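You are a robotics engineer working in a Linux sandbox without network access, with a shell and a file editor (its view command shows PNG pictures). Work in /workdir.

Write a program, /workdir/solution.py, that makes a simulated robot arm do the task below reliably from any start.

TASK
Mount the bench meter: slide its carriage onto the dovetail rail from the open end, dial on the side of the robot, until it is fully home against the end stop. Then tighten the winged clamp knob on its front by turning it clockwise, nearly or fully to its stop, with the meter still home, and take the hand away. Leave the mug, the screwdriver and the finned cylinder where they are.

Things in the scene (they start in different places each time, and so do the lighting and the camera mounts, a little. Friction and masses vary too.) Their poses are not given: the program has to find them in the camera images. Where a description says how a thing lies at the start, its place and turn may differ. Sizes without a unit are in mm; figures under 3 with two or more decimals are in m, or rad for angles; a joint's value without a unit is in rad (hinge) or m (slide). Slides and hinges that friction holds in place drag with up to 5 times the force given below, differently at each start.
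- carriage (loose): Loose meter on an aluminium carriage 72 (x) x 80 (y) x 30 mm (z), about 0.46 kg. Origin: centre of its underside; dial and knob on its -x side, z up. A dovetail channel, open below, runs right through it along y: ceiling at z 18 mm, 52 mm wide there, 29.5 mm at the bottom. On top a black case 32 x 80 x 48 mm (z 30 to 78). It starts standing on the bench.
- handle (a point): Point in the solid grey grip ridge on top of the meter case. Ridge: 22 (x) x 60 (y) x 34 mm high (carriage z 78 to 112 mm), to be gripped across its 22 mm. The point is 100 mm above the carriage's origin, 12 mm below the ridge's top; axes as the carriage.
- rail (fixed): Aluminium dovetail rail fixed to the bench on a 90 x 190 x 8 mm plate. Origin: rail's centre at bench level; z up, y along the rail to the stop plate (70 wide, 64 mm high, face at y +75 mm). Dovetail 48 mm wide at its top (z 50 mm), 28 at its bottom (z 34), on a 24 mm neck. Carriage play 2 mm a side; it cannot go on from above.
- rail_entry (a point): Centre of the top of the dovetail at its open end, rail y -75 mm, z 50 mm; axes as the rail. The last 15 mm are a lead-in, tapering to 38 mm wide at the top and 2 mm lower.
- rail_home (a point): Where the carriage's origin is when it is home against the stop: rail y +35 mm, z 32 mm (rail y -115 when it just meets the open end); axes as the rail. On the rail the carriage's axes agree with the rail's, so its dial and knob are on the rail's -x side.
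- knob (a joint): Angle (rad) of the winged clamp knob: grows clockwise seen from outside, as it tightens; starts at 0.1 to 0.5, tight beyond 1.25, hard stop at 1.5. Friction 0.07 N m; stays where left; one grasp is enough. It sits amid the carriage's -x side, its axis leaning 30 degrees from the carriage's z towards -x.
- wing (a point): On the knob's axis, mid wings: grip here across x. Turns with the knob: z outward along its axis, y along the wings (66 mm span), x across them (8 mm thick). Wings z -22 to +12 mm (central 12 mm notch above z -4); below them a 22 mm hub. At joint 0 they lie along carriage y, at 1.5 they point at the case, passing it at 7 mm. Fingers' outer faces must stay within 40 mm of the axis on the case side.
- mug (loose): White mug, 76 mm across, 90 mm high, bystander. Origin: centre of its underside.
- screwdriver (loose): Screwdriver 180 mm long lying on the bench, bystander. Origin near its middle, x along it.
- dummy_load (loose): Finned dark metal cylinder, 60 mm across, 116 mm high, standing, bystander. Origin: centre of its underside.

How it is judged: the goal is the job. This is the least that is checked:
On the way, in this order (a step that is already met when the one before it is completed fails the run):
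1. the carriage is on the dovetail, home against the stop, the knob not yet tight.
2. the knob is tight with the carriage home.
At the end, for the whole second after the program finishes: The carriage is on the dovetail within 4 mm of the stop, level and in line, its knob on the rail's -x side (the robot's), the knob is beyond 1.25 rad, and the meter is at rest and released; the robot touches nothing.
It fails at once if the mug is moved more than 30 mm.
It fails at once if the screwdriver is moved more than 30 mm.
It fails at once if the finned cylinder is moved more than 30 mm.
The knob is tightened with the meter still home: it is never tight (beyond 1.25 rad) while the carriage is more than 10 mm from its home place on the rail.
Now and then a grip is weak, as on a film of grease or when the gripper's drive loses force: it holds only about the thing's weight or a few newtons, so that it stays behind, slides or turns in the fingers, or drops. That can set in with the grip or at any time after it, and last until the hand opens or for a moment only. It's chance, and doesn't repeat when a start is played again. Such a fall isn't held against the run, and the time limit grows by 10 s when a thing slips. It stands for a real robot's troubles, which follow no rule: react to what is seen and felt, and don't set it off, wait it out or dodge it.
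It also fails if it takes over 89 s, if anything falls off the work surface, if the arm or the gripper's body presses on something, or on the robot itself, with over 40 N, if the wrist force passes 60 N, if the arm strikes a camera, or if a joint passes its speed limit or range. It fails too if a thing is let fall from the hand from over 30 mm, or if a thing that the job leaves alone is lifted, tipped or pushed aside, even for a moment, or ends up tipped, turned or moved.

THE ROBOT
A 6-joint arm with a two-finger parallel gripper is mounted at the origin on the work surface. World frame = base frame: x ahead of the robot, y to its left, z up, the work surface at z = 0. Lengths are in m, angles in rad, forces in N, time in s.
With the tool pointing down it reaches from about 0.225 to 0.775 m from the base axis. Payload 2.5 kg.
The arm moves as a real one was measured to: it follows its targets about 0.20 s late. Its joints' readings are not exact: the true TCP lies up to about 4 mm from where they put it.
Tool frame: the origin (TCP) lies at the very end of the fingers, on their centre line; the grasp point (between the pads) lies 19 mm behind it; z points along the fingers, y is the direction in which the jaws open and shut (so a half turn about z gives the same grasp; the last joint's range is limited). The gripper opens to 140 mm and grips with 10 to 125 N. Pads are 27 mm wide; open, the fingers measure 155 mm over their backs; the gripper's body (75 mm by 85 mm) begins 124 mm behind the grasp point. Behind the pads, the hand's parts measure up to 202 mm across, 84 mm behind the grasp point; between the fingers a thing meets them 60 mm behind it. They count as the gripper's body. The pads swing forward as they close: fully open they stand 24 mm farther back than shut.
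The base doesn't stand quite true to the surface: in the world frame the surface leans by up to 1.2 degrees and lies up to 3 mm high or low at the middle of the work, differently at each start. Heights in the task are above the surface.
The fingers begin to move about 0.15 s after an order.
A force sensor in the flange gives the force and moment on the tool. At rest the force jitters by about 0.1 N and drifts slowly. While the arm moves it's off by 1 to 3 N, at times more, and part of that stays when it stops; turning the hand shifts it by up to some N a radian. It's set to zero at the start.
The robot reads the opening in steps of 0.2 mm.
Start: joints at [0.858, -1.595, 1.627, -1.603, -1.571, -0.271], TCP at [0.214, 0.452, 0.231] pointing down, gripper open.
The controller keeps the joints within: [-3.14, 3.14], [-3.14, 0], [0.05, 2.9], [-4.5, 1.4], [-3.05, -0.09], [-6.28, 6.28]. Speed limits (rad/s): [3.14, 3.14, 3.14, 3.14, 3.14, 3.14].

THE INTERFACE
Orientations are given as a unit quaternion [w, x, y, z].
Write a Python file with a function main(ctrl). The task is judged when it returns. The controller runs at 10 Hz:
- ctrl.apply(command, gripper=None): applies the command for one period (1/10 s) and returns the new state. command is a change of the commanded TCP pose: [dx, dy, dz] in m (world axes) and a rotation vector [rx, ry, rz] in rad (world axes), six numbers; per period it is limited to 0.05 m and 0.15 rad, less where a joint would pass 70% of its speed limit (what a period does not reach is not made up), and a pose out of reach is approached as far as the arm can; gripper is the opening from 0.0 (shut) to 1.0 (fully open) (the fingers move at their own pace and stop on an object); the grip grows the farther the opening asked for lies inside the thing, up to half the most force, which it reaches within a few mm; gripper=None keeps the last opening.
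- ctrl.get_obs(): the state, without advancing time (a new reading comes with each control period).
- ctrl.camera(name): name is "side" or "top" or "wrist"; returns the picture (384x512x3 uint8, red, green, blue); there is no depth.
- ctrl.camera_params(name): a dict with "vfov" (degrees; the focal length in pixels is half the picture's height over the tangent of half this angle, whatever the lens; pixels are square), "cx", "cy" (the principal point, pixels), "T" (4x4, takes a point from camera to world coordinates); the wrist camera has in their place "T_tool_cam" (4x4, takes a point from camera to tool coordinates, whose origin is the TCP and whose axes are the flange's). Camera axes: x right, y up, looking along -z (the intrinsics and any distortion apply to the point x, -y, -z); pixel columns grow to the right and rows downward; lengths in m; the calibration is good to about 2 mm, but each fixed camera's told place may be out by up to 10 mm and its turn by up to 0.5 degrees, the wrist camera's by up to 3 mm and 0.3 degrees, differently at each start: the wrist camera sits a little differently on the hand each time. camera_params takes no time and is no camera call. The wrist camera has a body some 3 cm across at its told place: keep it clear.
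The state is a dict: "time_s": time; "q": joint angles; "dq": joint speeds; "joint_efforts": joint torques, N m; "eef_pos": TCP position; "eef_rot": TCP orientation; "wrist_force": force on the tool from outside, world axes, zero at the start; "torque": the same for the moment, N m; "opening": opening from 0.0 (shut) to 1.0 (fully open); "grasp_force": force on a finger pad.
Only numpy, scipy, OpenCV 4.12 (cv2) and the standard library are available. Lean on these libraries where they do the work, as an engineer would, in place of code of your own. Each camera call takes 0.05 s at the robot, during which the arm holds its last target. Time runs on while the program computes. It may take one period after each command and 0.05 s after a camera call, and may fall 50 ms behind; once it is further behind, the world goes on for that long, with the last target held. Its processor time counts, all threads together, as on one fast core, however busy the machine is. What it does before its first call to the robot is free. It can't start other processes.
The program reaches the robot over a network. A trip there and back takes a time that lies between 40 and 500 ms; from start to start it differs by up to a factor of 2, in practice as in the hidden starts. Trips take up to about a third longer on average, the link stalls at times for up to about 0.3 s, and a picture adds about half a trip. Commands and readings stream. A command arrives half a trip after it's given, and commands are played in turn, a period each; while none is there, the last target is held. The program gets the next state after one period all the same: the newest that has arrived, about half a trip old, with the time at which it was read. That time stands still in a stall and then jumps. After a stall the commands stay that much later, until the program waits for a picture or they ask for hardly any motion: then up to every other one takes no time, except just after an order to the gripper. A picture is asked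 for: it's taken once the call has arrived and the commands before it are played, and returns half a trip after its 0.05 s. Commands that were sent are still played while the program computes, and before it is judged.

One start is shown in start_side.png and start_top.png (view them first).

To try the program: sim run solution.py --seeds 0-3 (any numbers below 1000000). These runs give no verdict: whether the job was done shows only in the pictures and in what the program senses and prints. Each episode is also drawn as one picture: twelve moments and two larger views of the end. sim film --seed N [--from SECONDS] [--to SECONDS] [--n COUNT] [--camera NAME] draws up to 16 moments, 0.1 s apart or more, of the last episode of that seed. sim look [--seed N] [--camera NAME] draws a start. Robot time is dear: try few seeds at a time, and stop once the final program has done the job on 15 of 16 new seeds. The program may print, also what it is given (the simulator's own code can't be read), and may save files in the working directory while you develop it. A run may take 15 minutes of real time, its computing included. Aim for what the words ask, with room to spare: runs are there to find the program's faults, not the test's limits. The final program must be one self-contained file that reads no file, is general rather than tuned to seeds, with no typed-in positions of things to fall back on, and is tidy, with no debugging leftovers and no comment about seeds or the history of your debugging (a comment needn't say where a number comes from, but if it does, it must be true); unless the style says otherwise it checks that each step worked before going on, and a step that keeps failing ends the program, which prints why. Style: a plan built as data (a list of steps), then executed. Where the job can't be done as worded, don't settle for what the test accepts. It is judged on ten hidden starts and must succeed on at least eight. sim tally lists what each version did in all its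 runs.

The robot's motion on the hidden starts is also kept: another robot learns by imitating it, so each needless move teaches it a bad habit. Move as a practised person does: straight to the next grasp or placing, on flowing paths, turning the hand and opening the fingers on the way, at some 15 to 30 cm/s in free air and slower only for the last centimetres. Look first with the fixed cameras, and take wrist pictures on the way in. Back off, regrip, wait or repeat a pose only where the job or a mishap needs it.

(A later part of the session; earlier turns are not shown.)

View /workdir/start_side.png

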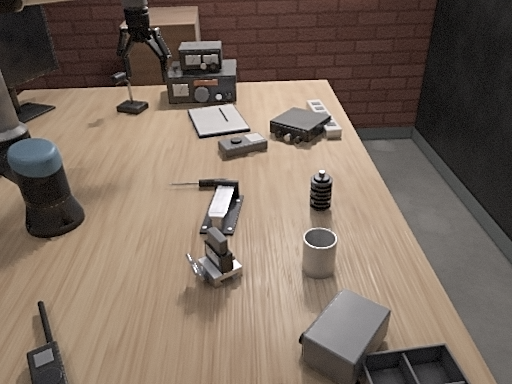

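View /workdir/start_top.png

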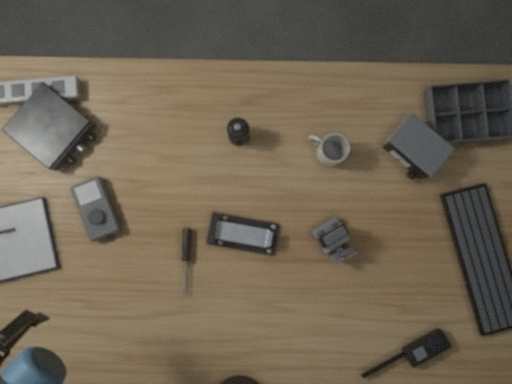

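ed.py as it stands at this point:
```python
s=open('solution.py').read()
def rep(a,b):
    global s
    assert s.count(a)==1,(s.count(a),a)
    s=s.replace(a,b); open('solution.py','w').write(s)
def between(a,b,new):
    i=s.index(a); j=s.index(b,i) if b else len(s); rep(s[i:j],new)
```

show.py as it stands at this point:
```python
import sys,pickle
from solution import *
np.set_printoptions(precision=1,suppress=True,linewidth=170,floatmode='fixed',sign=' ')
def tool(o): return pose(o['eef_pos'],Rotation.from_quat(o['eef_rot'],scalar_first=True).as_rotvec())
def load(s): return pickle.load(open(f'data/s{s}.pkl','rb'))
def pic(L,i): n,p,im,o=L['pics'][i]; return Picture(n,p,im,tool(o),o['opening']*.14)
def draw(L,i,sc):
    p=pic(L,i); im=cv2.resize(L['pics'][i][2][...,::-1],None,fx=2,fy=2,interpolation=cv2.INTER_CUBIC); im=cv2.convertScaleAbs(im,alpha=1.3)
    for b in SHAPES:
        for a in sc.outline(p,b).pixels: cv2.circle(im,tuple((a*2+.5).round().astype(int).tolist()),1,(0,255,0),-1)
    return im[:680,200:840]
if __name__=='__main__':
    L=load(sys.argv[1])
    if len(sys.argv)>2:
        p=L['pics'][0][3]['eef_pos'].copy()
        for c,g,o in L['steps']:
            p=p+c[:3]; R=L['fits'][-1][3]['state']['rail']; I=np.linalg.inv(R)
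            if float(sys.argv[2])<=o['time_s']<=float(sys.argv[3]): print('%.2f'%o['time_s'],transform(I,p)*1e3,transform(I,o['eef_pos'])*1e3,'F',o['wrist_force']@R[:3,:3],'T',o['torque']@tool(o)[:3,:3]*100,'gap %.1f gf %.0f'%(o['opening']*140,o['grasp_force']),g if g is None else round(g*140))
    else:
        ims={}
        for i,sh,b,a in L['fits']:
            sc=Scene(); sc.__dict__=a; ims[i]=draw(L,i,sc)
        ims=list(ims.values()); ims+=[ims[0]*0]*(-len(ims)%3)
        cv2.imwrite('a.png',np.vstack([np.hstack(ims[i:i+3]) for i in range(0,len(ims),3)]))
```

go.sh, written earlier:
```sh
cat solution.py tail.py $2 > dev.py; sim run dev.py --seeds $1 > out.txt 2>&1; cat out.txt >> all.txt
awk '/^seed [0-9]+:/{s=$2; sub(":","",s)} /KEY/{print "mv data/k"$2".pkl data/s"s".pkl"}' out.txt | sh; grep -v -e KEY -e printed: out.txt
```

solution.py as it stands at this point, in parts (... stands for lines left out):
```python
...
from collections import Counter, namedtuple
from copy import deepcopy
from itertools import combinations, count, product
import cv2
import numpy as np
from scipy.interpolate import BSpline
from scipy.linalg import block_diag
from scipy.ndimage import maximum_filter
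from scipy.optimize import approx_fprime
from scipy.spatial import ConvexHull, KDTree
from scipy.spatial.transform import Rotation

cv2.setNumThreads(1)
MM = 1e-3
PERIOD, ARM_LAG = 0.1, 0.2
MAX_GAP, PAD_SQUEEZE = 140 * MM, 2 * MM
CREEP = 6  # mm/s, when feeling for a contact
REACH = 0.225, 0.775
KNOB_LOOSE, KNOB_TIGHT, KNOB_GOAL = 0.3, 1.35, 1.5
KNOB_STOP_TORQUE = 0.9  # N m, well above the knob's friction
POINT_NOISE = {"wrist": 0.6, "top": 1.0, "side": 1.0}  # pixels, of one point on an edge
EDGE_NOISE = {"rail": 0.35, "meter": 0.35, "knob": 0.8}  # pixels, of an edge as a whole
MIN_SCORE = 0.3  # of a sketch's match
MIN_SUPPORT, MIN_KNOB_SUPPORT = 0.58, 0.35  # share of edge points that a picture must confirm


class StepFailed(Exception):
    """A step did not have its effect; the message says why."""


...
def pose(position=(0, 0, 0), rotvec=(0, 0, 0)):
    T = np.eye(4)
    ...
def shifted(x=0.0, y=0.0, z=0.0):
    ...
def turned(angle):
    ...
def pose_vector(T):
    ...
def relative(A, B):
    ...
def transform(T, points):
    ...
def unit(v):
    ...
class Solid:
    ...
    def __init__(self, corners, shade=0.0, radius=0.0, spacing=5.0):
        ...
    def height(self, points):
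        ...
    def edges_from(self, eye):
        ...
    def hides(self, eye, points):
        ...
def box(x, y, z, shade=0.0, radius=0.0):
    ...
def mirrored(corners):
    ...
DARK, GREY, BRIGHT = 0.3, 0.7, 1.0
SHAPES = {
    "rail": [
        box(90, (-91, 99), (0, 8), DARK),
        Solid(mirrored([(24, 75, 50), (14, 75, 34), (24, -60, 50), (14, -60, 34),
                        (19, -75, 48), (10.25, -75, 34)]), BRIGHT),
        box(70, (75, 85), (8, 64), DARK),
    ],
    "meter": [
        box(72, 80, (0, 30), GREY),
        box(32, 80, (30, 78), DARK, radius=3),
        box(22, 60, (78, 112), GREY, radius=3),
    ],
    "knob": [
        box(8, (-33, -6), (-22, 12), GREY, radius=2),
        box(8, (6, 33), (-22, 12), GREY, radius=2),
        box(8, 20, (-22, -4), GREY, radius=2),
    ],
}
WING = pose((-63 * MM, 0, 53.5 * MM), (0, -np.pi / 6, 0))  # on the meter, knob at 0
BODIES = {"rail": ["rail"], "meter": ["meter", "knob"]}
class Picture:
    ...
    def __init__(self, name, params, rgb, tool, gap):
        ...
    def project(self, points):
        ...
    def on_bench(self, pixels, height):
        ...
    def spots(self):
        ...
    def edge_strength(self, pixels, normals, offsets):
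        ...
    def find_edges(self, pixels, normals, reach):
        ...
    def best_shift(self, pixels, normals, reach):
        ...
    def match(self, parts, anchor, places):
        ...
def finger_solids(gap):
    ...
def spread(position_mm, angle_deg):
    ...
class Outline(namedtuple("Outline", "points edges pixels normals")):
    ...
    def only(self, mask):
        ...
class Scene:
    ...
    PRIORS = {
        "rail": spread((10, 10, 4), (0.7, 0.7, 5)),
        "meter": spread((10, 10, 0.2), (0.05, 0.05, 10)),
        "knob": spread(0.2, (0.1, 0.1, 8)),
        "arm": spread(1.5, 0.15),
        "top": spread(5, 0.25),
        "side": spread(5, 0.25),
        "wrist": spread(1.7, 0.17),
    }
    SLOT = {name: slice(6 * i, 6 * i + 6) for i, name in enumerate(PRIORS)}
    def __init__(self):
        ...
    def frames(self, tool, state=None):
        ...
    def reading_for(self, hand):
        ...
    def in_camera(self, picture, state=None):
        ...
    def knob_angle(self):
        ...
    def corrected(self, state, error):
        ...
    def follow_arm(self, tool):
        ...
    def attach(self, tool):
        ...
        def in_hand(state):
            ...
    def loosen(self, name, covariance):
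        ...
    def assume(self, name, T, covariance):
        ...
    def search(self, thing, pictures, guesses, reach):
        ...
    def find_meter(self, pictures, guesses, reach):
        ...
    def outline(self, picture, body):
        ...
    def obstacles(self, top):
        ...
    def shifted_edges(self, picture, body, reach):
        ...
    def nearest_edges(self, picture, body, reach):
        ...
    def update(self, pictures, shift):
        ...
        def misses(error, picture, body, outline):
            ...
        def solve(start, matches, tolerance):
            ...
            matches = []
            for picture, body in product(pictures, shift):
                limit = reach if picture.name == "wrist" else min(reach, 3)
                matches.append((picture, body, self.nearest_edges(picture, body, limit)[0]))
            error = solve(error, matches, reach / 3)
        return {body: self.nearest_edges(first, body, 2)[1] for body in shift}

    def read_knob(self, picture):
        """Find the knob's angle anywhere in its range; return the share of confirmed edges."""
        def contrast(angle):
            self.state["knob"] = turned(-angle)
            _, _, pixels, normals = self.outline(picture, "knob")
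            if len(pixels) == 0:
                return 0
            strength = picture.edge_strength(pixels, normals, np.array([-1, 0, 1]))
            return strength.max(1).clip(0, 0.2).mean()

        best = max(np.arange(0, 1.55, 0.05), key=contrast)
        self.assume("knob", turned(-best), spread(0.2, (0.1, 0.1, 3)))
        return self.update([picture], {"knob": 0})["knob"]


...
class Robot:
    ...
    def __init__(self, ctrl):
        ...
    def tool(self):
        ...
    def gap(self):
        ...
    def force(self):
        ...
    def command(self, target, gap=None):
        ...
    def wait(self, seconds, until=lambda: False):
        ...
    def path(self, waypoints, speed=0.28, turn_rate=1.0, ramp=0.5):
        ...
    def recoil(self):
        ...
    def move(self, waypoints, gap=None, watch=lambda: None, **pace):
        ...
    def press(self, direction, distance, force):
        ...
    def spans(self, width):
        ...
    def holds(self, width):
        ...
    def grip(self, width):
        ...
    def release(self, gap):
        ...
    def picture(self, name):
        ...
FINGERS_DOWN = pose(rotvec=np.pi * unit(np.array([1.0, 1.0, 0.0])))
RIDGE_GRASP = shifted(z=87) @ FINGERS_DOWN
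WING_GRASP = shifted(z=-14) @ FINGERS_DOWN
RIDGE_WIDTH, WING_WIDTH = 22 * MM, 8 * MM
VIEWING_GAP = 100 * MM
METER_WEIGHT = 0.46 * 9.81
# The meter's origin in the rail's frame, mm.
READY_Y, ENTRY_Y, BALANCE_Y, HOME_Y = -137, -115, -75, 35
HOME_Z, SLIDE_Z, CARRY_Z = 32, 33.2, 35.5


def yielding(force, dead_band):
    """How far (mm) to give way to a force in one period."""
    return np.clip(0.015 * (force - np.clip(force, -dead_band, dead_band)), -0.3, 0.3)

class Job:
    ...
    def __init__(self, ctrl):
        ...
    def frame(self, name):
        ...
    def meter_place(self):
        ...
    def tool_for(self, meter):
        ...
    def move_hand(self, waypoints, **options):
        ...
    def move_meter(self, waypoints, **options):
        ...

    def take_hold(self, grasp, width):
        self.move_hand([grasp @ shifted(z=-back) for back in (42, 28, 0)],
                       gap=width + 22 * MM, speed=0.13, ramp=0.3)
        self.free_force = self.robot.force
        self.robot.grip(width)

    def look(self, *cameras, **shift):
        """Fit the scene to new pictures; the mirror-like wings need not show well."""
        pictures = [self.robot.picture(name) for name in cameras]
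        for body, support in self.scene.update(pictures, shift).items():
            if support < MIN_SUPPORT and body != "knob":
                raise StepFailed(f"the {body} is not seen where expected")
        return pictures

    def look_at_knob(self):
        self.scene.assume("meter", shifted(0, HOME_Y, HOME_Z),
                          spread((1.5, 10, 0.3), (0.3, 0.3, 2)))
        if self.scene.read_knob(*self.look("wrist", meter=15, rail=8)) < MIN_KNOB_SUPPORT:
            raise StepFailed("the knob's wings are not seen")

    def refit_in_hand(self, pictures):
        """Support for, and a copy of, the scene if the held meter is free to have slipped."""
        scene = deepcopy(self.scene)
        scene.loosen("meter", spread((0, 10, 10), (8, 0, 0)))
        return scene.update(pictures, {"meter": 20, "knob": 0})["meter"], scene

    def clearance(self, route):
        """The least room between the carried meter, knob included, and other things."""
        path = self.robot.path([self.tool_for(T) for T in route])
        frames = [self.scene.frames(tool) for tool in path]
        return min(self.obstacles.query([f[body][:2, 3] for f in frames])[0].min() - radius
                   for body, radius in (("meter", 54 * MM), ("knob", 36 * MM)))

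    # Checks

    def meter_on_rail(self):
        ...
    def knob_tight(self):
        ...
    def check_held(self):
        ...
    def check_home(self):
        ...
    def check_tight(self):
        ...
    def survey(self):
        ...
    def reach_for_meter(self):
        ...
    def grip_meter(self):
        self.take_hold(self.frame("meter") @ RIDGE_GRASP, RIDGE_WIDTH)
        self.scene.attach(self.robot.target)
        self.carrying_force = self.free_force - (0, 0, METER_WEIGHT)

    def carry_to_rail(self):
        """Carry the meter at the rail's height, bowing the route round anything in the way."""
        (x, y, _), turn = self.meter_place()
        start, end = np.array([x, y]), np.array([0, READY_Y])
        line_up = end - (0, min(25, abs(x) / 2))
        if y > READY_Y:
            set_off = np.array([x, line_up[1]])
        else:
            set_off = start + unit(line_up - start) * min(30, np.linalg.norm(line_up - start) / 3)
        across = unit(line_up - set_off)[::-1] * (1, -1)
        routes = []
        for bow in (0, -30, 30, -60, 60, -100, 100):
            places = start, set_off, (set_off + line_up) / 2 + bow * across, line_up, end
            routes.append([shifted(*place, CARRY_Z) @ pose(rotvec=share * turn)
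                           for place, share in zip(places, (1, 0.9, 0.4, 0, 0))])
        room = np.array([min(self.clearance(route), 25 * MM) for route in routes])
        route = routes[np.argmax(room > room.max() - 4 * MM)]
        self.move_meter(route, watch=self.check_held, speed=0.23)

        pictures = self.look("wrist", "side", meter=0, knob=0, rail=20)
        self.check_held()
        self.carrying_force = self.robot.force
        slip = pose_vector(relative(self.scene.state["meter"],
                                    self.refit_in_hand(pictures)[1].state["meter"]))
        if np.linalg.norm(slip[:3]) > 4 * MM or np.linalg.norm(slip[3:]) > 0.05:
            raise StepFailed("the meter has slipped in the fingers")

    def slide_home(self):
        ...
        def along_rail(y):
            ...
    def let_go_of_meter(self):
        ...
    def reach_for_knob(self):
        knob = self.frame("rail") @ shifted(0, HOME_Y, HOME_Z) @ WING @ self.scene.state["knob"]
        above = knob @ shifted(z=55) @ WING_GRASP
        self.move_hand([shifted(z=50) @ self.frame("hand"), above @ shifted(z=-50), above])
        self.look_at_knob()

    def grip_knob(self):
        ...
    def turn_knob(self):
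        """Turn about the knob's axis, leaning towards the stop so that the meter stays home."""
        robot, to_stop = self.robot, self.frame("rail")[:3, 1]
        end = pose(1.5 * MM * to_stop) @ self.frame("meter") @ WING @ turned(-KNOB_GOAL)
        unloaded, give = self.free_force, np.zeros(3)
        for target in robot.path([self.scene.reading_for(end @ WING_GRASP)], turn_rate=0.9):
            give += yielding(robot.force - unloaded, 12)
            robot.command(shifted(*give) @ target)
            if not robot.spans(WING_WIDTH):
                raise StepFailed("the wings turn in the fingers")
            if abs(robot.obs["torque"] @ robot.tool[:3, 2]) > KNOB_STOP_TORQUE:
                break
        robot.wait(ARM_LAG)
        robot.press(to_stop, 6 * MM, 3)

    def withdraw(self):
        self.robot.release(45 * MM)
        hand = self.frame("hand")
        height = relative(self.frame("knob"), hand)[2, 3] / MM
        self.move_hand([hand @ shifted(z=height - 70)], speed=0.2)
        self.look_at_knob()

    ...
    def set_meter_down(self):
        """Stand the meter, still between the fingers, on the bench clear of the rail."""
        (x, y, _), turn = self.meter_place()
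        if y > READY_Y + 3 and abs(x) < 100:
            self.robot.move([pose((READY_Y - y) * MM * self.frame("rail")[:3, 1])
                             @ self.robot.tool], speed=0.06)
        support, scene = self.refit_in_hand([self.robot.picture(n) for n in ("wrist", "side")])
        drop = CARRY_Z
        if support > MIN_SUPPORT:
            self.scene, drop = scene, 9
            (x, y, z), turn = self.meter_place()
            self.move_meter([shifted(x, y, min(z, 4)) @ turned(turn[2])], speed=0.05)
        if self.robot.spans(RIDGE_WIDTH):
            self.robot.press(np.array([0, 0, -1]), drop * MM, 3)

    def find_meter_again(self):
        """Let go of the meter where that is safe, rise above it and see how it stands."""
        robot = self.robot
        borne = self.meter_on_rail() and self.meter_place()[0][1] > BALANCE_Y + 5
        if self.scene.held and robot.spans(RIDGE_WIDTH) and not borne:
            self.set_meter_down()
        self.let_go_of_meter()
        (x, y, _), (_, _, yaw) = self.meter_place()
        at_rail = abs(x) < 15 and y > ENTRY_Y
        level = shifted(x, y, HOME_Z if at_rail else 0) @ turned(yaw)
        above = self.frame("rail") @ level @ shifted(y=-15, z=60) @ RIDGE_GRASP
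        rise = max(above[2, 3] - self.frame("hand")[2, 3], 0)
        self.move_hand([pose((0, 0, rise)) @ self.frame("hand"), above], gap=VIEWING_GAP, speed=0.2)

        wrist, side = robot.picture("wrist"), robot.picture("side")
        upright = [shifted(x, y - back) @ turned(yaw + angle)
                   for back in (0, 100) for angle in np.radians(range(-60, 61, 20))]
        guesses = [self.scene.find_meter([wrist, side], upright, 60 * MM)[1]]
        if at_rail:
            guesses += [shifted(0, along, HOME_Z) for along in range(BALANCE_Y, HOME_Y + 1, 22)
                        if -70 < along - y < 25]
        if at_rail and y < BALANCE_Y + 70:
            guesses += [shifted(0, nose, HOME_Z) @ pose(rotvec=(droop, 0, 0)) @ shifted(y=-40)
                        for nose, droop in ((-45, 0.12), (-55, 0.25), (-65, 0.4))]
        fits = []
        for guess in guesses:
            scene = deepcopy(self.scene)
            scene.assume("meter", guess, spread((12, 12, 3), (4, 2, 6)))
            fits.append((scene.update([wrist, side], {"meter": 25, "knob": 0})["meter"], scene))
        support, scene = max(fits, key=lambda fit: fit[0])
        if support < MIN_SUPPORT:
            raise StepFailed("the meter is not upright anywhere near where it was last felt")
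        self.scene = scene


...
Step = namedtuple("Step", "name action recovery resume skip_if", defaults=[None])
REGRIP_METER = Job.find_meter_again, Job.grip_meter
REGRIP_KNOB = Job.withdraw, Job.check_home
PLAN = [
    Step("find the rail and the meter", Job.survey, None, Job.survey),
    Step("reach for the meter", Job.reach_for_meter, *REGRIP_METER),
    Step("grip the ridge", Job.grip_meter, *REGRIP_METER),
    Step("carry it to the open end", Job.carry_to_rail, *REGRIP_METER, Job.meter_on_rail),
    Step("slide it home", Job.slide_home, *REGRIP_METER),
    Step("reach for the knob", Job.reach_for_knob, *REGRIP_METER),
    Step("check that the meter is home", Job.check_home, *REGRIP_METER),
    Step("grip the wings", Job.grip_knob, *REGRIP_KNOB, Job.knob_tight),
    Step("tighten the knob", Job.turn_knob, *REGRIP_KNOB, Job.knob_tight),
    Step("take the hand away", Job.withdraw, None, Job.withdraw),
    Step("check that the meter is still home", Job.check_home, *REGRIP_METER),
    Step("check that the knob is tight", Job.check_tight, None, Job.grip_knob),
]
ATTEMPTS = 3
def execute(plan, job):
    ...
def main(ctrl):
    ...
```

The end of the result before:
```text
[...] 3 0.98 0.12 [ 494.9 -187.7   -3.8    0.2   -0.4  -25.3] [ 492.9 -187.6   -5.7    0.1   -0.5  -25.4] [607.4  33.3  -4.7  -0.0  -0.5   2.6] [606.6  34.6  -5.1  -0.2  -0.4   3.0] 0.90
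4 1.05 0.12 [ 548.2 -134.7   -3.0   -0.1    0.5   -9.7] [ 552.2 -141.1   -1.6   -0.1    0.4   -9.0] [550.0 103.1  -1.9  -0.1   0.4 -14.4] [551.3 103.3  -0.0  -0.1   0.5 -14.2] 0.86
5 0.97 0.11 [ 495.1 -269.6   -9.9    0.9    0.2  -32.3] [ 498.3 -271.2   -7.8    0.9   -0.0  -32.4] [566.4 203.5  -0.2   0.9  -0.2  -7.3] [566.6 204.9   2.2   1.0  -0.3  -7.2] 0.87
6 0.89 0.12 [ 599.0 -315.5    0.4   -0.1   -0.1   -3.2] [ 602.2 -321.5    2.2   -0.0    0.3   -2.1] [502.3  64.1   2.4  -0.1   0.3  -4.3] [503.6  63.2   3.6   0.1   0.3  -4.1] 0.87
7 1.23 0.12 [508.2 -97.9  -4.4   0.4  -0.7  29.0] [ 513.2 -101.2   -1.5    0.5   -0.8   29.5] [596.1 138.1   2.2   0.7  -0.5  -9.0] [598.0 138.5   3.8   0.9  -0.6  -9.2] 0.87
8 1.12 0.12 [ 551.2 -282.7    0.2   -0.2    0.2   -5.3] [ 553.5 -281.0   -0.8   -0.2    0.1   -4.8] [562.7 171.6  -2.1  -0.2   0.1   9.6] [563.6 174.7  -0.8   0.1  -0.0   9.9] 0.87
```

```bash
cd /workdir; python3 - <<'E'
from ed import *
rep('''        for body, support in self.scene.update(pictures, shift).items():''','''        scene = deepcopy(self.scene)
        for body, support in scene.update(pictures, shift).items():''')
rep("        return pictures\n","        self.scene = scene\n        return pictures\n")
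E
cat > slide.py <<'E'
from show import *
for seed in sys.argv[1:]:
    L=load(seed); R=L['fits'][-1][3]['state']['rail']; I=np.linalg.inv(R)
    t0=L['pics'][[f for f in L['fits'] if f[3]['held']][0][0]][3]
    rows=np.array([np.r_[transform(I,o['eef_pos']),(o['wrist_force']-t0['wrist_force'])@R[:3,:3]] for c,g,o in L['steps'] if o['time_s']>t0['time_s'] and 17<o['opening']*140<23 and o['grasp_force']>20])
    print(seed,' '.join(str(rows[np.abs(rows[:,1]-y).argmin(),3:]) for y in (-108,-98,-80,-40,0,25)),'end',rows[-1,1:])
E
sh go.sh 3,5,9,10,11,12 | grep -v -e search -e drawn; python3 slide.py 3 5 9 10 11 12
```

```text
seed 3: stopped at 22.02 s: the force at the wrist passed 60 N (22.02 s, 1.82 s of it while the program computed)
  peaks (forces smoothed over 0.04 s; joint_speed as a share of its limit): {'wrist_N': 83.88, 'joint_speed': 0.33}
      4.7 wrist meter=0.87 knob=0.76 rail [607.69  33.94  -2.12   0.21  -0.66   2.62] m [-124.42 -215.17    0.01    0.01   -0.    -27.73] k 0.38 
      7.8 wrist meter=0.88 knob=0.71 rail=0.96 rail [607.18  35.13  -1.61   0.26  -0.73   2.82] m [  -0.66 -137.89   35.05    0.12   -0.     -0.53] k 0.39 ('inhand', array([-0.01,  0.47,  0.9 ,  0.13, -0.15, -0.19]))
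      7.8 wrist meter=0.85 knob=0.72 rail [607.11  35.23  -1.57   0.26  -0.73   2.82] m [  -0.54 -137.43   35.19    0.34   -0.06   -0.53] k 0.39 ('inhand', array([-0.01,  1.01,  1.2 ,  0.36, -0.2 , -0.18]))
     14.8 wrist meter=0.87 rail=0.94 rail [607.09  35.16  -1.5    0.28  -0.7    2.86] m [-0.04 34.7  32.13  0.07  0.13 -0.05] k 0.39 
            knob 0.80 k 0.37
     20.2 wrist meter=0.86 rail=0.92 rail [607.24  36.23  -1.16   0.31  -0.78   2.88] m [ 0.48 33.79 32.04  0.08 -0.04 -1.46] k 0.39 
            knob 0.36 k 1.37
    Could not check that the knob is tight: the knob is only at 0.39 rad.
seed 5: stopped at 27.77 s: the force at the wrist passed 60 N (27.77 s, 2.53 s of it while the program computed)
  peaks (forces smoothed over 0.04 s; joint_speed as a share of its limit): {'wrist_N': 68.75, 'joint_speed': 0.36}
      5.1 wrist meter=0.89 knob=0.78 rail [566.37 203.61   0.94   0.98  -0.14  -7.35] m [  -6.72 -479.4    -0.01    0.01    0.    -24.96] k 0.14 
    Could not carry it to the open end: the grip on the meter is lost.
      8.7 wrist meter=0.93 knob=0.67 rail [566.99 202.84   0.74   0.97  -0.14  -7.37] m [ -13.66 -466.75    0.23   -0.02   -0.05  -20.43] k 0.13 
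     12.9 wrist meter=0.87 knob=0.73 rail=0.88 rail [566.46 204.73  -0.09   0.93  -0.04  -7.18] m [   0.09 -139.77   36.87   -0.26   -0.07   -0.4 ] k 0.13 ('inhand', array([ 0.02,  0.19,  0.43, -0.27, -0.  , -0.16]))
     12.9 wrist meter=0.90 knob=0.76 rail [566.46 204.61  -0.15   0.92  -0.03  -7.16] m [   0.2  -139.71   37.08   -0.28   -0.07   -0.42] k 0.13 ('inhand', array([ 0.02,  0.11,  0.5 , -0.28,  0.  , -0.18]))
     20.0 wrist meter=0.89 rail=0.97 rail [566.27 204.55   1.55   1.03   0.04  -7.22] m [ 0.34 34.76 32.08  0.08  0.11  0.12] k 0.13 
            knob 0.73 k 0.05
     25.8 wrist meter=0.92 rail=0.80 rail [566.36 204.9    1.76   1.07   0.02  -7.2 ] m [ 0.92 34.66 32.13  0.14  0.22 -1.02] k 0.13 
            knob 0.84 k 1.50
    Could not check that the knob is tight: the knob is only at 0.13 rad.
seed 9: stopped at 22.52 s: the force at the wrist passed 60 N (22.52 s, 2.19 s of it while the program computed)
  peaks (forces smoothed over 0.04 s; joint_speed as a share of its limit): {'wrist_N': 66.07, 'joint_speed': 0.32}
      5.3 wrist meter=0.88 knob=0.62 rail [516.15  44.42  -1.64  -0.21   0.55   9.39] m [  60.39 -238.01   -0.01   -0.      0.     27.28] k 0.12 
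      8.2 wrist meter=0.90 knob=0.73 rail=0.93 rail [514.96  43.36  -1.55  -0.24   0.56   9.53] m [   1.02 -135.57   35.8    -0.05    0.18   -0.28] k 0.11 ('inhand', array([ 0.11,  0.69,  0.78, -0.12,  0.14, -0.12]))
      8.2 wrist meter=0.92 knob=0.56 rail [514.92  43.4   -1.49  -0.23   0.57   9.53] m [   1.1  -133.14   35.55    1.5     0.17   -0.27] k 0.11 ('inhand', array([ 0.12,  3.18,  0.68,  1.44,  0.13, -0.12]))
     14.6 wrist meter=0.87 rail=0.96 rail [514.89  42.86  -0.75  -0.26   0.61   9.59] m [-0.02 34.48 32.04  0.06  0.09  0.05] k 0.11 
            knob 0.85 k 0.10
     20.3 wrist meter=0.94 rail=0.91 rail [514.78  43.18  -0.63  -0.22   0.62   9.62] m [ 0.81 34.85 32.07  0.17  0.11 -0.78] k 0.11 
            knob 0.60 k 1.50
    Could not check that the knob is tight: the knob is only at 0.11 rad.
seed 10: stopped at 23.77 s: the force at the wrist passed 60 N (23.77 s, 2.76 s of it while the program computed)
  peaks (forces smoothed over 0.04 s; joint_speed as a share of its limit): {'wrist_N': 68.25, 'joint_speed': 0.36}
      5.7 wrist meter=0.87 knob=0.74 rail [575.94 107.45   0.22   0.27   0.4  -12.01] m [  17.17 -446.25    0.01    0.      0.     25.2 ] k 0.26 
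      9.5 wrist meter=0.86 knob=0.88 rail=1.00 rail [578.24 106.98  -0.62   0.14   0.36 -11.94] m [  -3.54 -136.82   36.48    0.03    0.23   -0.02] k 0.26 ('inhand', array([-0.17,  0.61,  0.31, -0.12,  0.07,  0.01]))
      9.5 wrist meter=0.86 knob=0.91 rail [578.27 107.03  -0.72   0.15   0.37 -11.93] m [  -3.52 -136.69   36.54    0.08    0.27   -0.04] k 0.26 ('inhand', array([-0.17,  0.7 ,  0.19, -0.06,  0.1 , -0.  ]))
     16.3 wrist meter=0.93 rail=0.97 rail [577.98 106.46   0.48   0.21   0.44 -11.9 ] m [ 0.25 34.01 32.17  0.07  0.27 -0.99] k 0.26 
            knob 0.64 k 0.19
     21.8 wrist meter=0.86 rail=0.90 rail [578.39 108.15   0.94   0.28   0.4  -11.87] m [ 0.95 33.62 32.06  0.11  0.21 -2.11] k 0.26 
            knob 0.48 k 0.05
    Could not check that the knob is tight: the knob is only at 0.26 rad.
seed 11: stopped at 22.17 s: the force at the wrist passed 60 N (22.17 s, 2.02 s of it while the program computed)
  peaks (forces smoothed over 0.04 s; joint_speed as a share of its limit): {'wrist_N': 79.24, 'joint_speed': 0.29}
      5.2 wrist meter=0.89 knob=0.74 rail [484.27  56.71  -2.77  -0.01  -0.95 -15.8 ] m [ 202.86 -287.29    0.     -0.     -0.    -19.21] k 0.48 
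      8.6 wrist meter=0.83 knob=0.83 rail=0.98 rail [487.9   56.71  -3.36  -0.11  -0.98 -15.86] m [  -3.98 -139.18   36.83   -0.18    0.27    0.36] k 0.48 ('inhand', array([-0.01, -0.28,  0.39, -0.22,  0.18,  0.26]))
      8.6 wrist meter=0.87 knob=0.80 rail [487.95  56.7   -3.45  -0.11  -0.99 -15.86] m [  -3.94 -139.45   37.52   -0.56    0.31    0.43] k 0.48 ('inhand', array([-0.  , -0.62,  0.92, -0.59,  0.21,  0.32]))
     15.2 wrist meter=0.89 rail=0.96 rail [488.04  56.87  -3.59  -0.17  -0.93 -15.92] m [-0.14 34.64 31.96  0.01  0.12  0.12] k 0.48 
            knob 0.85 k 0.50
     20.4 wrist meter=0.95 rail=0.91 rail [488.51  58.5   -3.17  -0.09  -0.96 -15.94] m [ 1.07 35.15 32.04  0.06  0.22 -0.67] k 0.48 
            knob 0.56 k 1.36
    Could not check that the knob is tight: the knob is only at 0.48 rad.
seed 12: stopped at 24.75 s: the force at the wrist passed 60 N (24.75 s, 1.83 s of it while the program computed)
  peaks (forces smoothed over 0.04 s; joint_speed as a share of its limit): {'wrist_N': 65.09, 'joint_speed': 0.35}
      4.5 wrist meter=0.83 knob=0.73 rail [633.45  75.24   0.26  -0.41  -0.67 -10.99] m [ -22.45 -259.93    0.02   -0.     -0.      0.06] k 0.45 
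    Could not carry it to the open end: the grip on the meter is lost.
      8.1 wrist meter=0.80 knob=0.78 rail [633.7   74.52   0.27  -0.43  -0.69 -11.01] m [ -23.61 -254.73    2.     -0.47   -0.23    2.04] k 0.46 
     11.4 wrist meter=0.88 knob=0.81 rail=1.00 rail [635.4   75.87   0.37  -0.36  -0.74 -10.9 ] m [  -2.63 -138.2    34.5     0.29    0.13   -0.13] k 0.46 ('inhand', array([-0.08,  1.  , -0.18,  0.37, -0.03, -0.03]))
     11.4 wrist meter=0.85 knob=0.75 rail [635.38  75.78   0.33  -0.37  -0.74 -10.9 ] m [  -2.59 -137.66   34.23    0.75    0.14   -0.14] k 0.46 ('inhand', array([-0.08,  1.45, -0.54,  0.83, -0.02, -0.03]))
     17.8 wrist meter=0.86 rail=0.91 rail [635.22  75.37   0.8   -0.34  -0.66 -10.86] m [ 0.03 34.36 32.05  0.01  0.26  0.01] k 0.46 
            knob 0.89 k 0.45
     23.0 wrist meter=0.81 rail=0.80 rail [635.33  75.53   0.92  -0.3   -0.69 -10.85] m [ 0.21 33.44 32.08  0.04  0.13 -1.88] k 0.46 
            knob 0.56 k 1.48
    Could not check that the knob is tight: the knob is only at 0.46 rad.
6 run
3 [ 0.1  0.0 -0.0] [ 0.1  0.0 -0.0] [ 0.1  0.0 -0.0] [ 0.1  0.0 -0.0] [-0.0 -0.3  4.8] [ -1.9 -11.7   6.3] end [  0.0   0.1  -1.9 -11.7   6.3]
5 [-0.1 -0.1  0.3] [-0.1 -0.1  0.3] [-0.1 -0.1  0.3] [-0.1 -0.1  0.3] [-0.1 -0.8  5.6] [ -1.5 -12.2   5.6] end [  0.0   0.1  -1.5 -12.2   5.6]
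9 [-0.2  0.0 -0.1] [-0.2  0.0 -0.1] [-0.2  0.0 -0.1] [-0.2  0.0 -0.1] [-0.1 -0.6  0.4] [ -2.2 -10.7   5.4] end [  0.0   0.1  -2.2 -10.7   5.4]
10 [-0.1 -0.1 -0.1] [-0.1 -0.1 -0.1] [-0.1 -0.1 -0.1] [-0.1 -0.1 -0.1] [ 1.1 -0.9  6.7] [ -2.2 -12.2  10.7] end [  0.0   0.1  -2.2 -12.2  10.7]
11 [-0.1 -0.0 -0.2] [-0.1 -0.0 -0.2] [-0.1 -0.0 -0.2] [-0.1 -0.0 -0.2] [ 0.1  0.2  0.2] [ -3.2 -12.5  10.3] end [  0.0   0.1  -3.2 -12.5  10.3]
12 [ 0.4 -0.1  0.4] [ 0.4 -0.1  0.4] [ 0.4 -0.1  0.4] [ 0.4 -0.1  0.4] [ 0.3 -1.0  4.3] [ -2.7 -11.2   9.0] end [  0.0   0.1  -2.7 -11.2   9.0]
```

```bash
cd /workdir; sed -i 's/rows\[:,1\]-y)/rows[:,1]*1e3-y)/' slide.py;  python3 slide.py 3 5 9 10 11 12; python3 show.py 5 6.2 8; python3 show.py 12 5.6 7.2; cat > kn.py <<'E'
from show import *
import copy
ims=[]
for seed in (3,5,9,10,11,12):
    L=load(seed)
    for i,sh,b,a in L['fits']:
        if list(sh)==['knob']:
            sc=Scene(); sc.__dict__=a; p=pic(L,i); o=sc.outline(p,'knob')
            im=cv2.resize(L['pics'][i][2][...,::-1],None,fx=4,fy=4,interpolation=cv2.INTER_CUBIC)
            for q in o.pixels: cv2.circle(im,tuple((q*4+1.5).round().astype(int).tolist()),2,(0,255,0),-1)
            ims.append(cv2.getRectSubPix(im,(300,500),tuple(p.project(sc.in_camera(p)['knob'][:3,3])*4)))
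cv2.imwrite('a.png',np.vstack([np.hstack(ims[0::2]),np.hstack(ims[1::2])]))
E
python3 kn.py
```

View /workdir/a.png

```text
3 [ 0.0 -0.1  0.4] [-0.2 -2.1 12.4] [-0.2 -2.4 11.2] [-0.2 -1.2  7.9] [-0.0 -0.3  4.8] [-0.1 -0.4  4.0] end [  0.0   0.1  -1.9 -11.7   6.3]
5 [-0.0 -0.1  0.4] [-0.9 -2.2 12.9] [ 0.1 -3.1 12.0] [ 0.3 -1.9  8.4] [-0.1 -0.8  5.6] [-0.3 -1.1  4.7] end [  0.0   0.1  -1.5 -12.2   5.6]
9 [ 0.4 -0.2  0.1] [ 0.4 -0.4  1.4] [ 0.2 -0.5  1.9] [ 0.4 -0.4  1.5] [-0.1 -0.6  0.4] [ 0.1  0.0 -0.1] end [  0.0   0.1  -2.2 -10.7   5.4]
10 [-0.1 -0.2  0.2] [-0.0 -2.3 13.8] [ 0.4 -2.4 11.1] [ 0.0 -1.9  7.7] [ 1.1 -0.9  6.7] [ 0.4 -1.3  5.3] end [  0.0   0.1  -2.2 -12.2  10.7]
11 [ 0.3 -0.4  0.4] [ 0.4 -0.4  4.5] [-0.2 -1.1  5.3] [-0.2 -0.7  1.6] [ 0.1  0.2  0.2] [-0.0  0.3  1.0] end [  0.0   0.1  -3.2 -12.5  10.3]
12 [ 0.3  0.3  0.3] [ 0.4 -3.4 13.5] [ 0.0 -3.6 12.0] [ 0.3 -1.4  7.0] [ 0.3 -1.0  4.3] [ 0.5 -0.4  3.7] end [  0.0   0.1  -2.7 -11.2   9.0]
6.20 [  -7.5 -479.9   87.4] [  -7.6 -479.9   88.0] F [ 0.3 -0.4  0.1] T [-5.8 -4.5 -1.3] gap 26.7 gf 0 None
6.30 [  -7.5 -479.9   87.4] [  -7.5 -480.0   87.8] F [ 1.9 -1.2  1.3] T [-76.7  -0.1  -2.7] gap 19.7 gf 61 None
6.40 [  -7.5 -479.9   88.6] [  -7.4 -480.0   87.8] F [-0.8  0.8  4.9] T [32.7  4.4 -1.3] gap 19.7 gf 62 None
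6.49 [  -7.6 -479.8   93.8] [  -7.5 -480.0   87.7] F [-0.4  0.4  3.0] T [21.5 -1.6 -1.1] gap 19.7 gf 62 None
6.60 [  -7.5 -478.7  105.0] [  -7.7 -479.8   88.0] F [ 0.9 -0.3 -3.3] T [-25.6  -5.1   0.2] gap 20.7 gf 35 None
6.70 [  -7.4 -471.8  120.5] [  -7.7 -479.7   91.0] F [ 1.0 -0.2 -2.7] T [-32.2  -6.7  -1.6] gap 20.7 gf 31 None
6.79 [  -7.0 -452.0  122.9] [  -7.7 -479.0   97.3] F [ 0.8 -1.3 -3.5] T [-38.5 -13.9  -1.0] gap 20.7 gf 27 None
6.89 [  -6.5 -430.6  122.9] [  -7.4 -475.5  108.0] F [ 1.0 -1.7 -1.8] T [-37.8 -32.1  -1.8] gap 20.7 gf 21 None
7.00 [  -6.1 -409.1  122.9] [  -7.0 -463.6  116.8] F [ 1.0 -2.0 -1.4] T [-26.4 -46.2  -2.6] gap 18.9 gf 31 None
7.10 [  -5.6 -387.6  122.9] [  -6.4 -446.4  120.7] F [ 0.2 -0.9  0.2] T [-8.9 -7.9 -2.3] gap 0.0 gf 0 None
7.20 [  -5.6 -387.6  122.9] [  -5.9 -426.5  122.1] F [-0.5 -0.1  0.5] T [-5.2 -8.6 -1.7] gap 0.0 gf 0 50
7.30 [  -5.6 -387.6  122.9] [  -5.5 -406.7  122.6] F [ 0.2  0.8  0.4] T [ 1.4 13.5 -1.9] gap 0.0 gf 0 None
7.40 [  -5.6 -387.6  122.9] [  -5.4 -395.2  122.9] F [ 0.5 -0.4  0.4] T [ 0.4  5.4 -2.8] gap 9.9 gf 0 None
7.49 [  -5.6 -387.6  124.3] [  -5.5 -390.6  122.9] F [ 0.7  0.2  0.0] T [-2.1  0.6 -2.3] gap 32.8 gf 0 100
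7.59 [  -5.8 -389.3  129.6] [  -5.5 -388.7  122.9] F [ 0.3 -0.5 -0.1] T [-4.5 -5.0 -3.1] gap 49.9 gf 0 None
7.70 [  -6.5 -397.3  137.0] [  -5.6 -388.0  123.7] F [ 0.2 -0.6 -0.4] T [-4.4 -4.7 -3.2] gap 59.9 gf 0 None
7.80 [  -7.8 -411.4  142.3] [  -5.8 -388.9  126.7] F [-0.0  0.4 -0.0] T [-0.6  1.5 -1.2] gap 84.8 gf 0 None
7.89 [  -9.2 -427.6  145.3] [  -6.0 -392.8  131.4] F [ 0.5  0.7 -0.1] T [-0.1  6.1  0.2] gap 99.9 gf 0 None
8.00 [ -10.5 -442.5  146.7] [  -6.7 -402.6  137.4] F [ 0.8  0.7 -0.4] T [-4.5  4.0 -0.1] gap 99.9 gf 0 None
5.60 [ -24.5 -260.6   87.1] [ -24.5 -260.5   88.4] F [-0.2 -0.6 -0.2] T [ 2.1  1.7 -0.8] gap 34.2 gf 0 0
5.70 [ -24.5 -260.6   87.1] [ -24.5 -260.6   87.6] F [ 0.1 -0.3 -0.2] T [ 0.4  2.1 -1.3] gap 26.1 gf 0 None
5.80 [ -24.5 -260.6   87.1] [ -24.2 -260.7   87.7] F [-1.4 -0.4  4.0] T [29.6  7.3 -4.5] gap 19.5 gf 64 None
5.90 [ -24.5 -260.5   88.2] [ -24.3 -260.7   87.6] F [-1.8 -0.3  6.1] T [53.5 12.0 -4.3] gap 19.5 gf 64 None
6.00 [ -24.4 -260.4   93.2] [ -24.2 -260.6   87.6] F [ 0.0 -0.9  1.6] T [-24.7 -10.4  -4.6] gap 19.5 gf 63 None
6.09 [ -24.1 -259.5  104.1] [ -24.6 -260.5   88.1] F [ 0.4 -0.7 -3.1] T [-28.4   0.6  -0.3] gap 20.5 gf 40 None
6.20 [ -22.8 -253.4  119.4] [ -24.6 -260.3   91.8] F [-0.1 -0.6 -3.2] T [-32.3  -1.9  -0.8] gap 20.5 gf 35 None
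6.30 [ -18.9 -234.0  122.5] [ -24.3 -259.2   99.8] F [-1.2 -1.0 -3.2] T [ 11.8 -13.8  -2.1] gap 20.5 gf 29 None
6.40 [ -14.6 -212.7  122.5] [ -23.0 -254.1  110.4] F [ 0.1 -2.4 -1.4] T [  7.2 -33.9  -2.4] gap 20.3 gf 23 None
6.50 [ -10.3 -191.3  122.5] [ -19.7 -241.6  117.8] F [-0.8 -1.8  0.6] T [ 5.2 -7.0 -2.5] gap 3.2 gf 0 None
6.60 [ -10.3 -191.3  122.5] [ -16.3 -223.7  120.7] F [-0.2 -0.8 -0.0] T [ 1.6 -0.7 -4.4] gap 0.0 gf 0 50
6.70 [ -10.3 -191.3  122.5] [ -12.9 -206.3  121.8] F [-0.2  0.7  0.6] T [-2.4 21.4 -1.5] gap 0.0 gf 0 None
6.80 [ -10.3 -191.3  122.5] [ -11.3 -197.2  122.3] F [ 0.2  0.6  0.3] T [-0.7 13.3 -1.5] gap 16.1 gf 0 None
6.90 [ -10.3 -191.4  123.7] [ -10.7 -193.4  122.4] F [-0.2 -0.0  0.0] T [-0.1  7.0 -2.5] gap 41.2 gf 0 100
7.00 [ -10.4 -192.5  128.7] [ -10.5 -192.1  122.6] F [ 0.1 -0.2  0.2] T [ 3.1  3.0 -0.1] gap 49.9 gf 0 None
7.10 [ -11.3 -198.9  136.4] [ -10.5 -191.8  123.7] F [-0.1 -0.3  0.1] T [ 2.6  4.0 -1.7] gap 66.1 gf 0 None
7.20 [ -13.0 -211.5  142.3] [ -10.6 -192.9  127.1] F [-0.4 -0.1  0.1] T [ 0.7  7.2 -0.2] gap 91.1 gf 0 None
```

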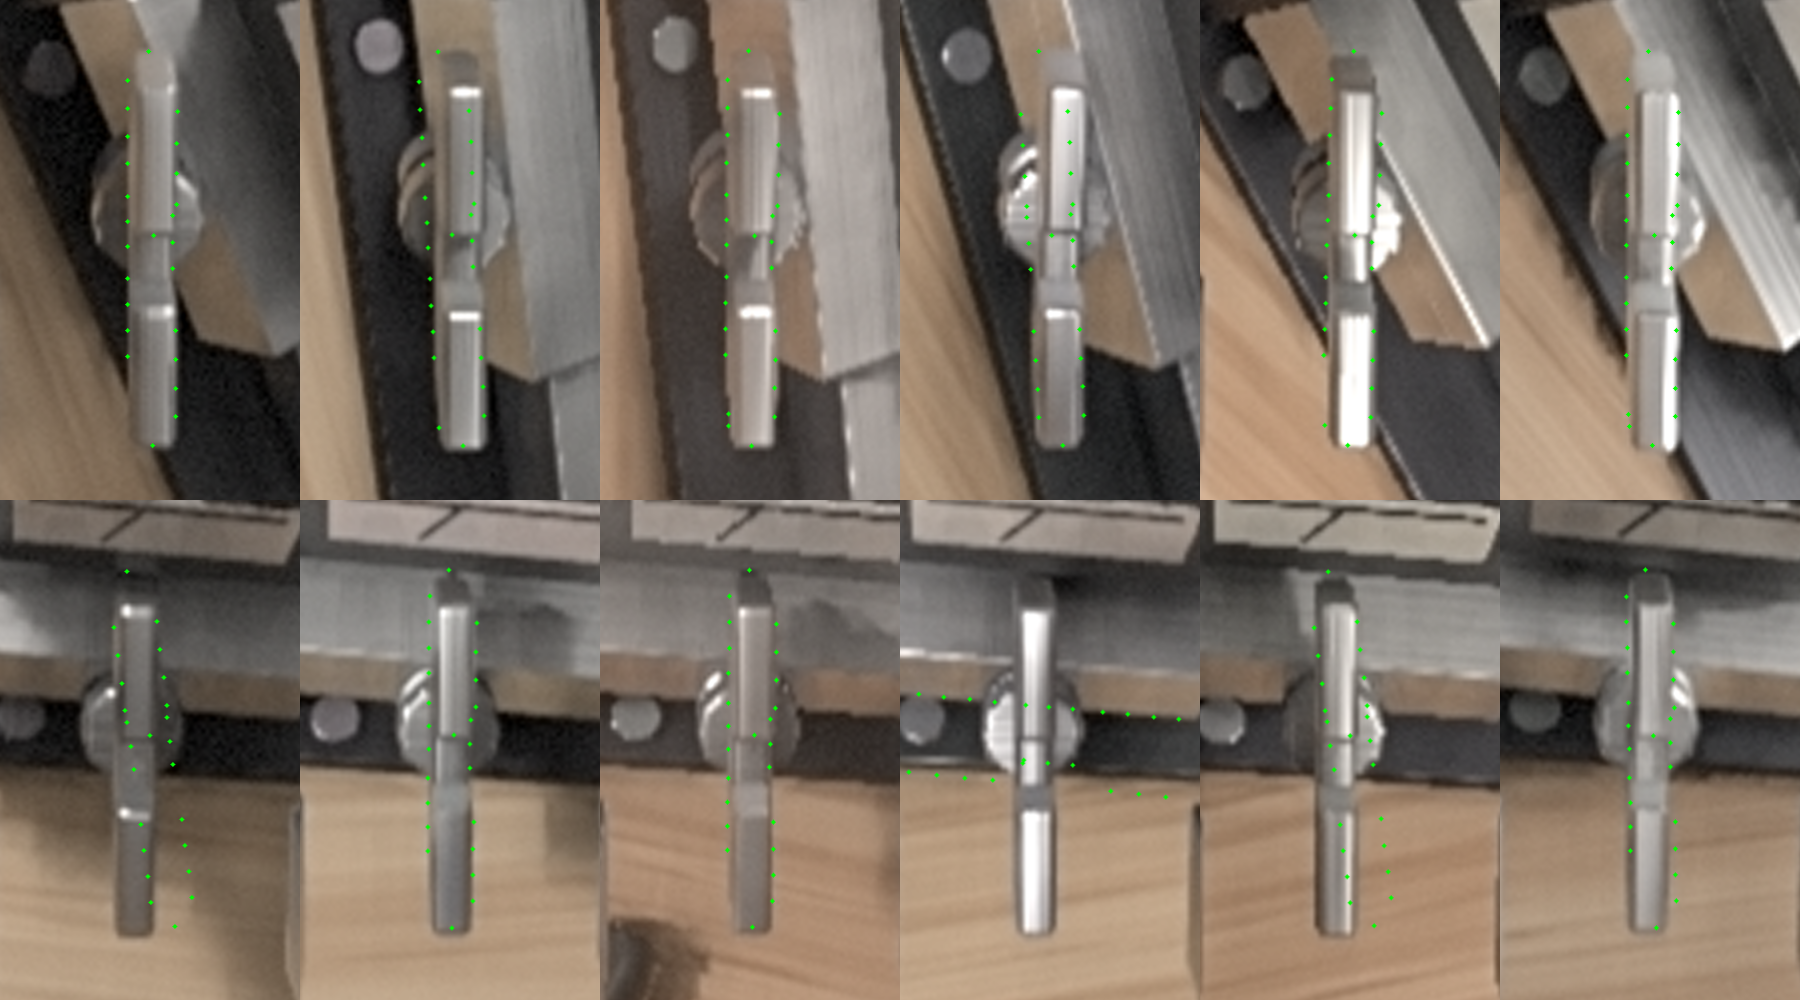

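```bash
cd /workdir; python3 - <<'E'
from ed import *
between("\n    def read_knob","\n\n# ------","")
between("    def look(self","    def refit_in_hand",'''    def look(self, *cameras, **shift):
        """Fit the scene to new pictures, provided that they bear the fit out."""
        pictures = [self.robot.picture(name) for name in cameras]
        scene = deepcopy(self.scene)
        for body, support in scene.update(pictures, shift).items():
            if support < MIN_SUPPORT[body]:
                raise StepFailed(f"the {body} is not seen where expected")
        self.scene = scene
        return pictures

    def look_at_mounted_meter(self):
        self.scene.assume("meter", shifted(0, HOME_Y, HOME_Z),
                          spread((1.5, 10, 0.3), (0.3, 0.3, 2)))
        self.look("wrist", meter=15, knob=0, rail=8)

    def feel_knob(self):
        """Take the knob's angle from the hand's; wings that lag wedge the fingers apart."""
        frames = self.scene.frames(self.robot.tool)
        hand_angle = -pose_vector(relative(frames["meter"] @ WING,
                                           frames["hand"] @ FINGERS_DOWN))[5]
        lag = np.arctan(max(self.robot.gap + PAD_SQUEEZE - WING_WIDTH, 0) / PAD_WIDTH)
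        self.scene.assume("knob", turned(lag - hand_angle), spread(0.2, (0.1, 0.1, 1 + 15 * lag)))

''')
import ed
ed.s=ed.s.replace("self.look_at_knob()","self.look_at_mounted_meter()")
rep("MIN_SUPPORT, MIN_KNOB_SUPPORT = 0.58, 0.35  # share of edge points that a picture must confirm",
    '# Share of edge points that a picture must confirm; the wings mirror their surroundings.\nMIN_SUPPORT = {"rail": 0.58, "meter": 0.58, "knob": 0.2}')
rep("if support > MIN_SUPPORT:",'if support > MIN_SUPPORT["meter"]:')
rep("if support < MIN_SUPPORT:",'if support < MIN_SUPPORT["meter"]:')
rep("MAX_GAP, PAD_SQUEEZE = 140 * MM, 2 * MM","MAX_GAP, PAD_WIDTH, PAD_SQUEEZE = 140 * MM, 27 * MM, 2 * MM")
between("            if not robot.spans(WING_WIDTH):","    def withdraw",'''            at_stop = abs(robot.obs["torque"] @ robot.tool[:3, 2]) > KNOB_STOP_TORQUE
            if at_stop or not robot.spans(WING_WIDTH):
                break
        robot.wait(ARM_LAG)
        if robot.spans(WING_WIDTH):
            robot.press(to_stop, 6 * MM, 3)
        self.feel_knob()
        if not robot.spans(WING_WIDTH):
            raise StepFailed("the wings turn in the fingers")

''')
rep("self.scene.attach(self.robot.target)","self.scene.attach(self.robot.tool)")
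rep("HOME_Z, SLIDE_Z, CARRY_Z = 32, 33.2, 35.5","HOME_Z, SLIDE_Z, CARRY_Z = 32, 34, 36")
between('        slip = pose_vector(relative(self.scene.state["meter"],',"            raise StepFailed(\"the meter has slipped",'''        _, refitted = self.refit_in_hand(pictures)
        slip = pose_vector(refitted.state["meter"] @ np.linalg.inv(self.scene.state["meter"]))
        if np.linalg.norm(slip[:3]) > 2.5 * MM or np.linalg.norm(slip[3:]) > 0.055:
''')
E
sh go.sh 3,10 | grep -v -e search -e drawn; python3 slide.py 3 10
```

```text
seed 3: ran (21.38 s, 1.7 s of it while the program computed)
  peaks (forces smoothed over 0.04 s; joint_speed as a share of its limit): {'wrist_N': 12.26, 'joint_speed': 0.36}
      4.6 wrist meter=0.83 knob=0.78 rail [607.73  33.89  -2.36   0.19  -0.67   2.62] m [-124.39 -215.19    0.      0.01   -0.    -27.77] k 0.38 
      7.7 wrist meter=0.83 knob=0.76 rail=0.88 rail [607.41  35.08  -1.87   0.17  -0.76   2.76] m [  -0.73 -138.26   36.14    0.32    0.21   -0.35] k 0.39 ('inhand', array([-0.31,  0.35,  0.77,  0.28,  0.06, -0.08]))
      7.7 wrist meter=0.83 knob=0.76 rail [607.41  35.12  -1.85   0.16  -0.76   2.76] m [  -0.7  -138.02   36.34    0.44    0.2    -0.36] k 0.39 ('inhand', array([-0.31,  0.63,  1.06,  0.4 ,  0.06, -0.09]))
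     14.5 wrist meter=0.88 knob=0.69 rail=0.86 rail [607.21  35.14  -1.6    0.25  -0.73   2.83] m [ 0.49 34.61 32.16  0.11  0.09 -0.32] k 0.39 
     19.9 wrist meter=0.91 knob=0.68 rail=0.91 rail [607.33  36.22  -1.25   0.3   -0.8    2.86] m [ 0.7  33.91 32.04  0.12 -0.01 -0.99] k 1.50 
    Done: the meter is 1.1 mm from the stop, the knob at 1.50 rad.
seed 10: ran (23.32 s, 2.55 s of it while the program computed)
  peaks (forces smoothed over 0.04 s; joint_speed as a share of its limit): {'wrist_N': 15.71, 'joint_speed': 0.36}
      5.4 wrist meter=0.88 knob=0.74 rail [575.87 107.57   0.5    0.28   0.41 -12.01] m [  17.11 -446.14    0.01    0.      0.     25.21] k 0.27 
      9.4 wrist meter=0.87 knob=0.91 rail=0.94 rail [577.96 106.93  -0.54   0.13   0.37 -11.92] m [  -3.45 -137.17   37.31    0.02    0.2    -0.12] k 0.27 ('inhand', array([-0.41,  0.33, -0.05, -0.1 ,  0.07, -0.07]))
      9.4 wrist meter=0.87 knob=0.91 rail [577.99 107.02  -0.62   0.14   0.37 -11.91] m [  -3.41 -137.08   37.47    0.      0.22   -0.13] k 0.26 ('inhand', array([-0.41,  0.39, -0.01, -0.1 ,  0.09, -0.07]))
     16.2 wrist meter=0.95 knob=0.77 rail=0.98 rail [577.65 106.41   0.68   0.22   0.42 -11.88] m [-0.02 34.5  32.2   0.18  0.22 -0.51] k 0.27 
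     21.8 wrist meter=0.88 knob=0.80 rail=0.94 rail [578.05 107.97   1.24   0.31   0.38 -11.84] m [ 0.83 34.49 32.06  0.09  0.24 -1.85] k 1.49 
    Done: the meter is 0.5 mm from the stop, the knob at 1.49 rad.
2 run
3 [-0.3 -0.1  0.1] [-0.4 -1.4  7.7] [-0.2 -1.7  7.5] [-0.3 -0.6  5.5] [-0.4 -0.1  4.4] [-0.0 -0.1  4.0] end [  0.0   0.1  -1.8 -11.7   7.1]
10 [-0.1 -0.1  0.2] [-0.0 -0.9  7.4] [-0.3 -1.4  6.3] [ 0.0 -1.2  5.5] [ 0.4 -0.4  5.2] [-0.1 -0.2  5.1] end [  0.0   0.1  -2.8 -13.3  11.4]
```

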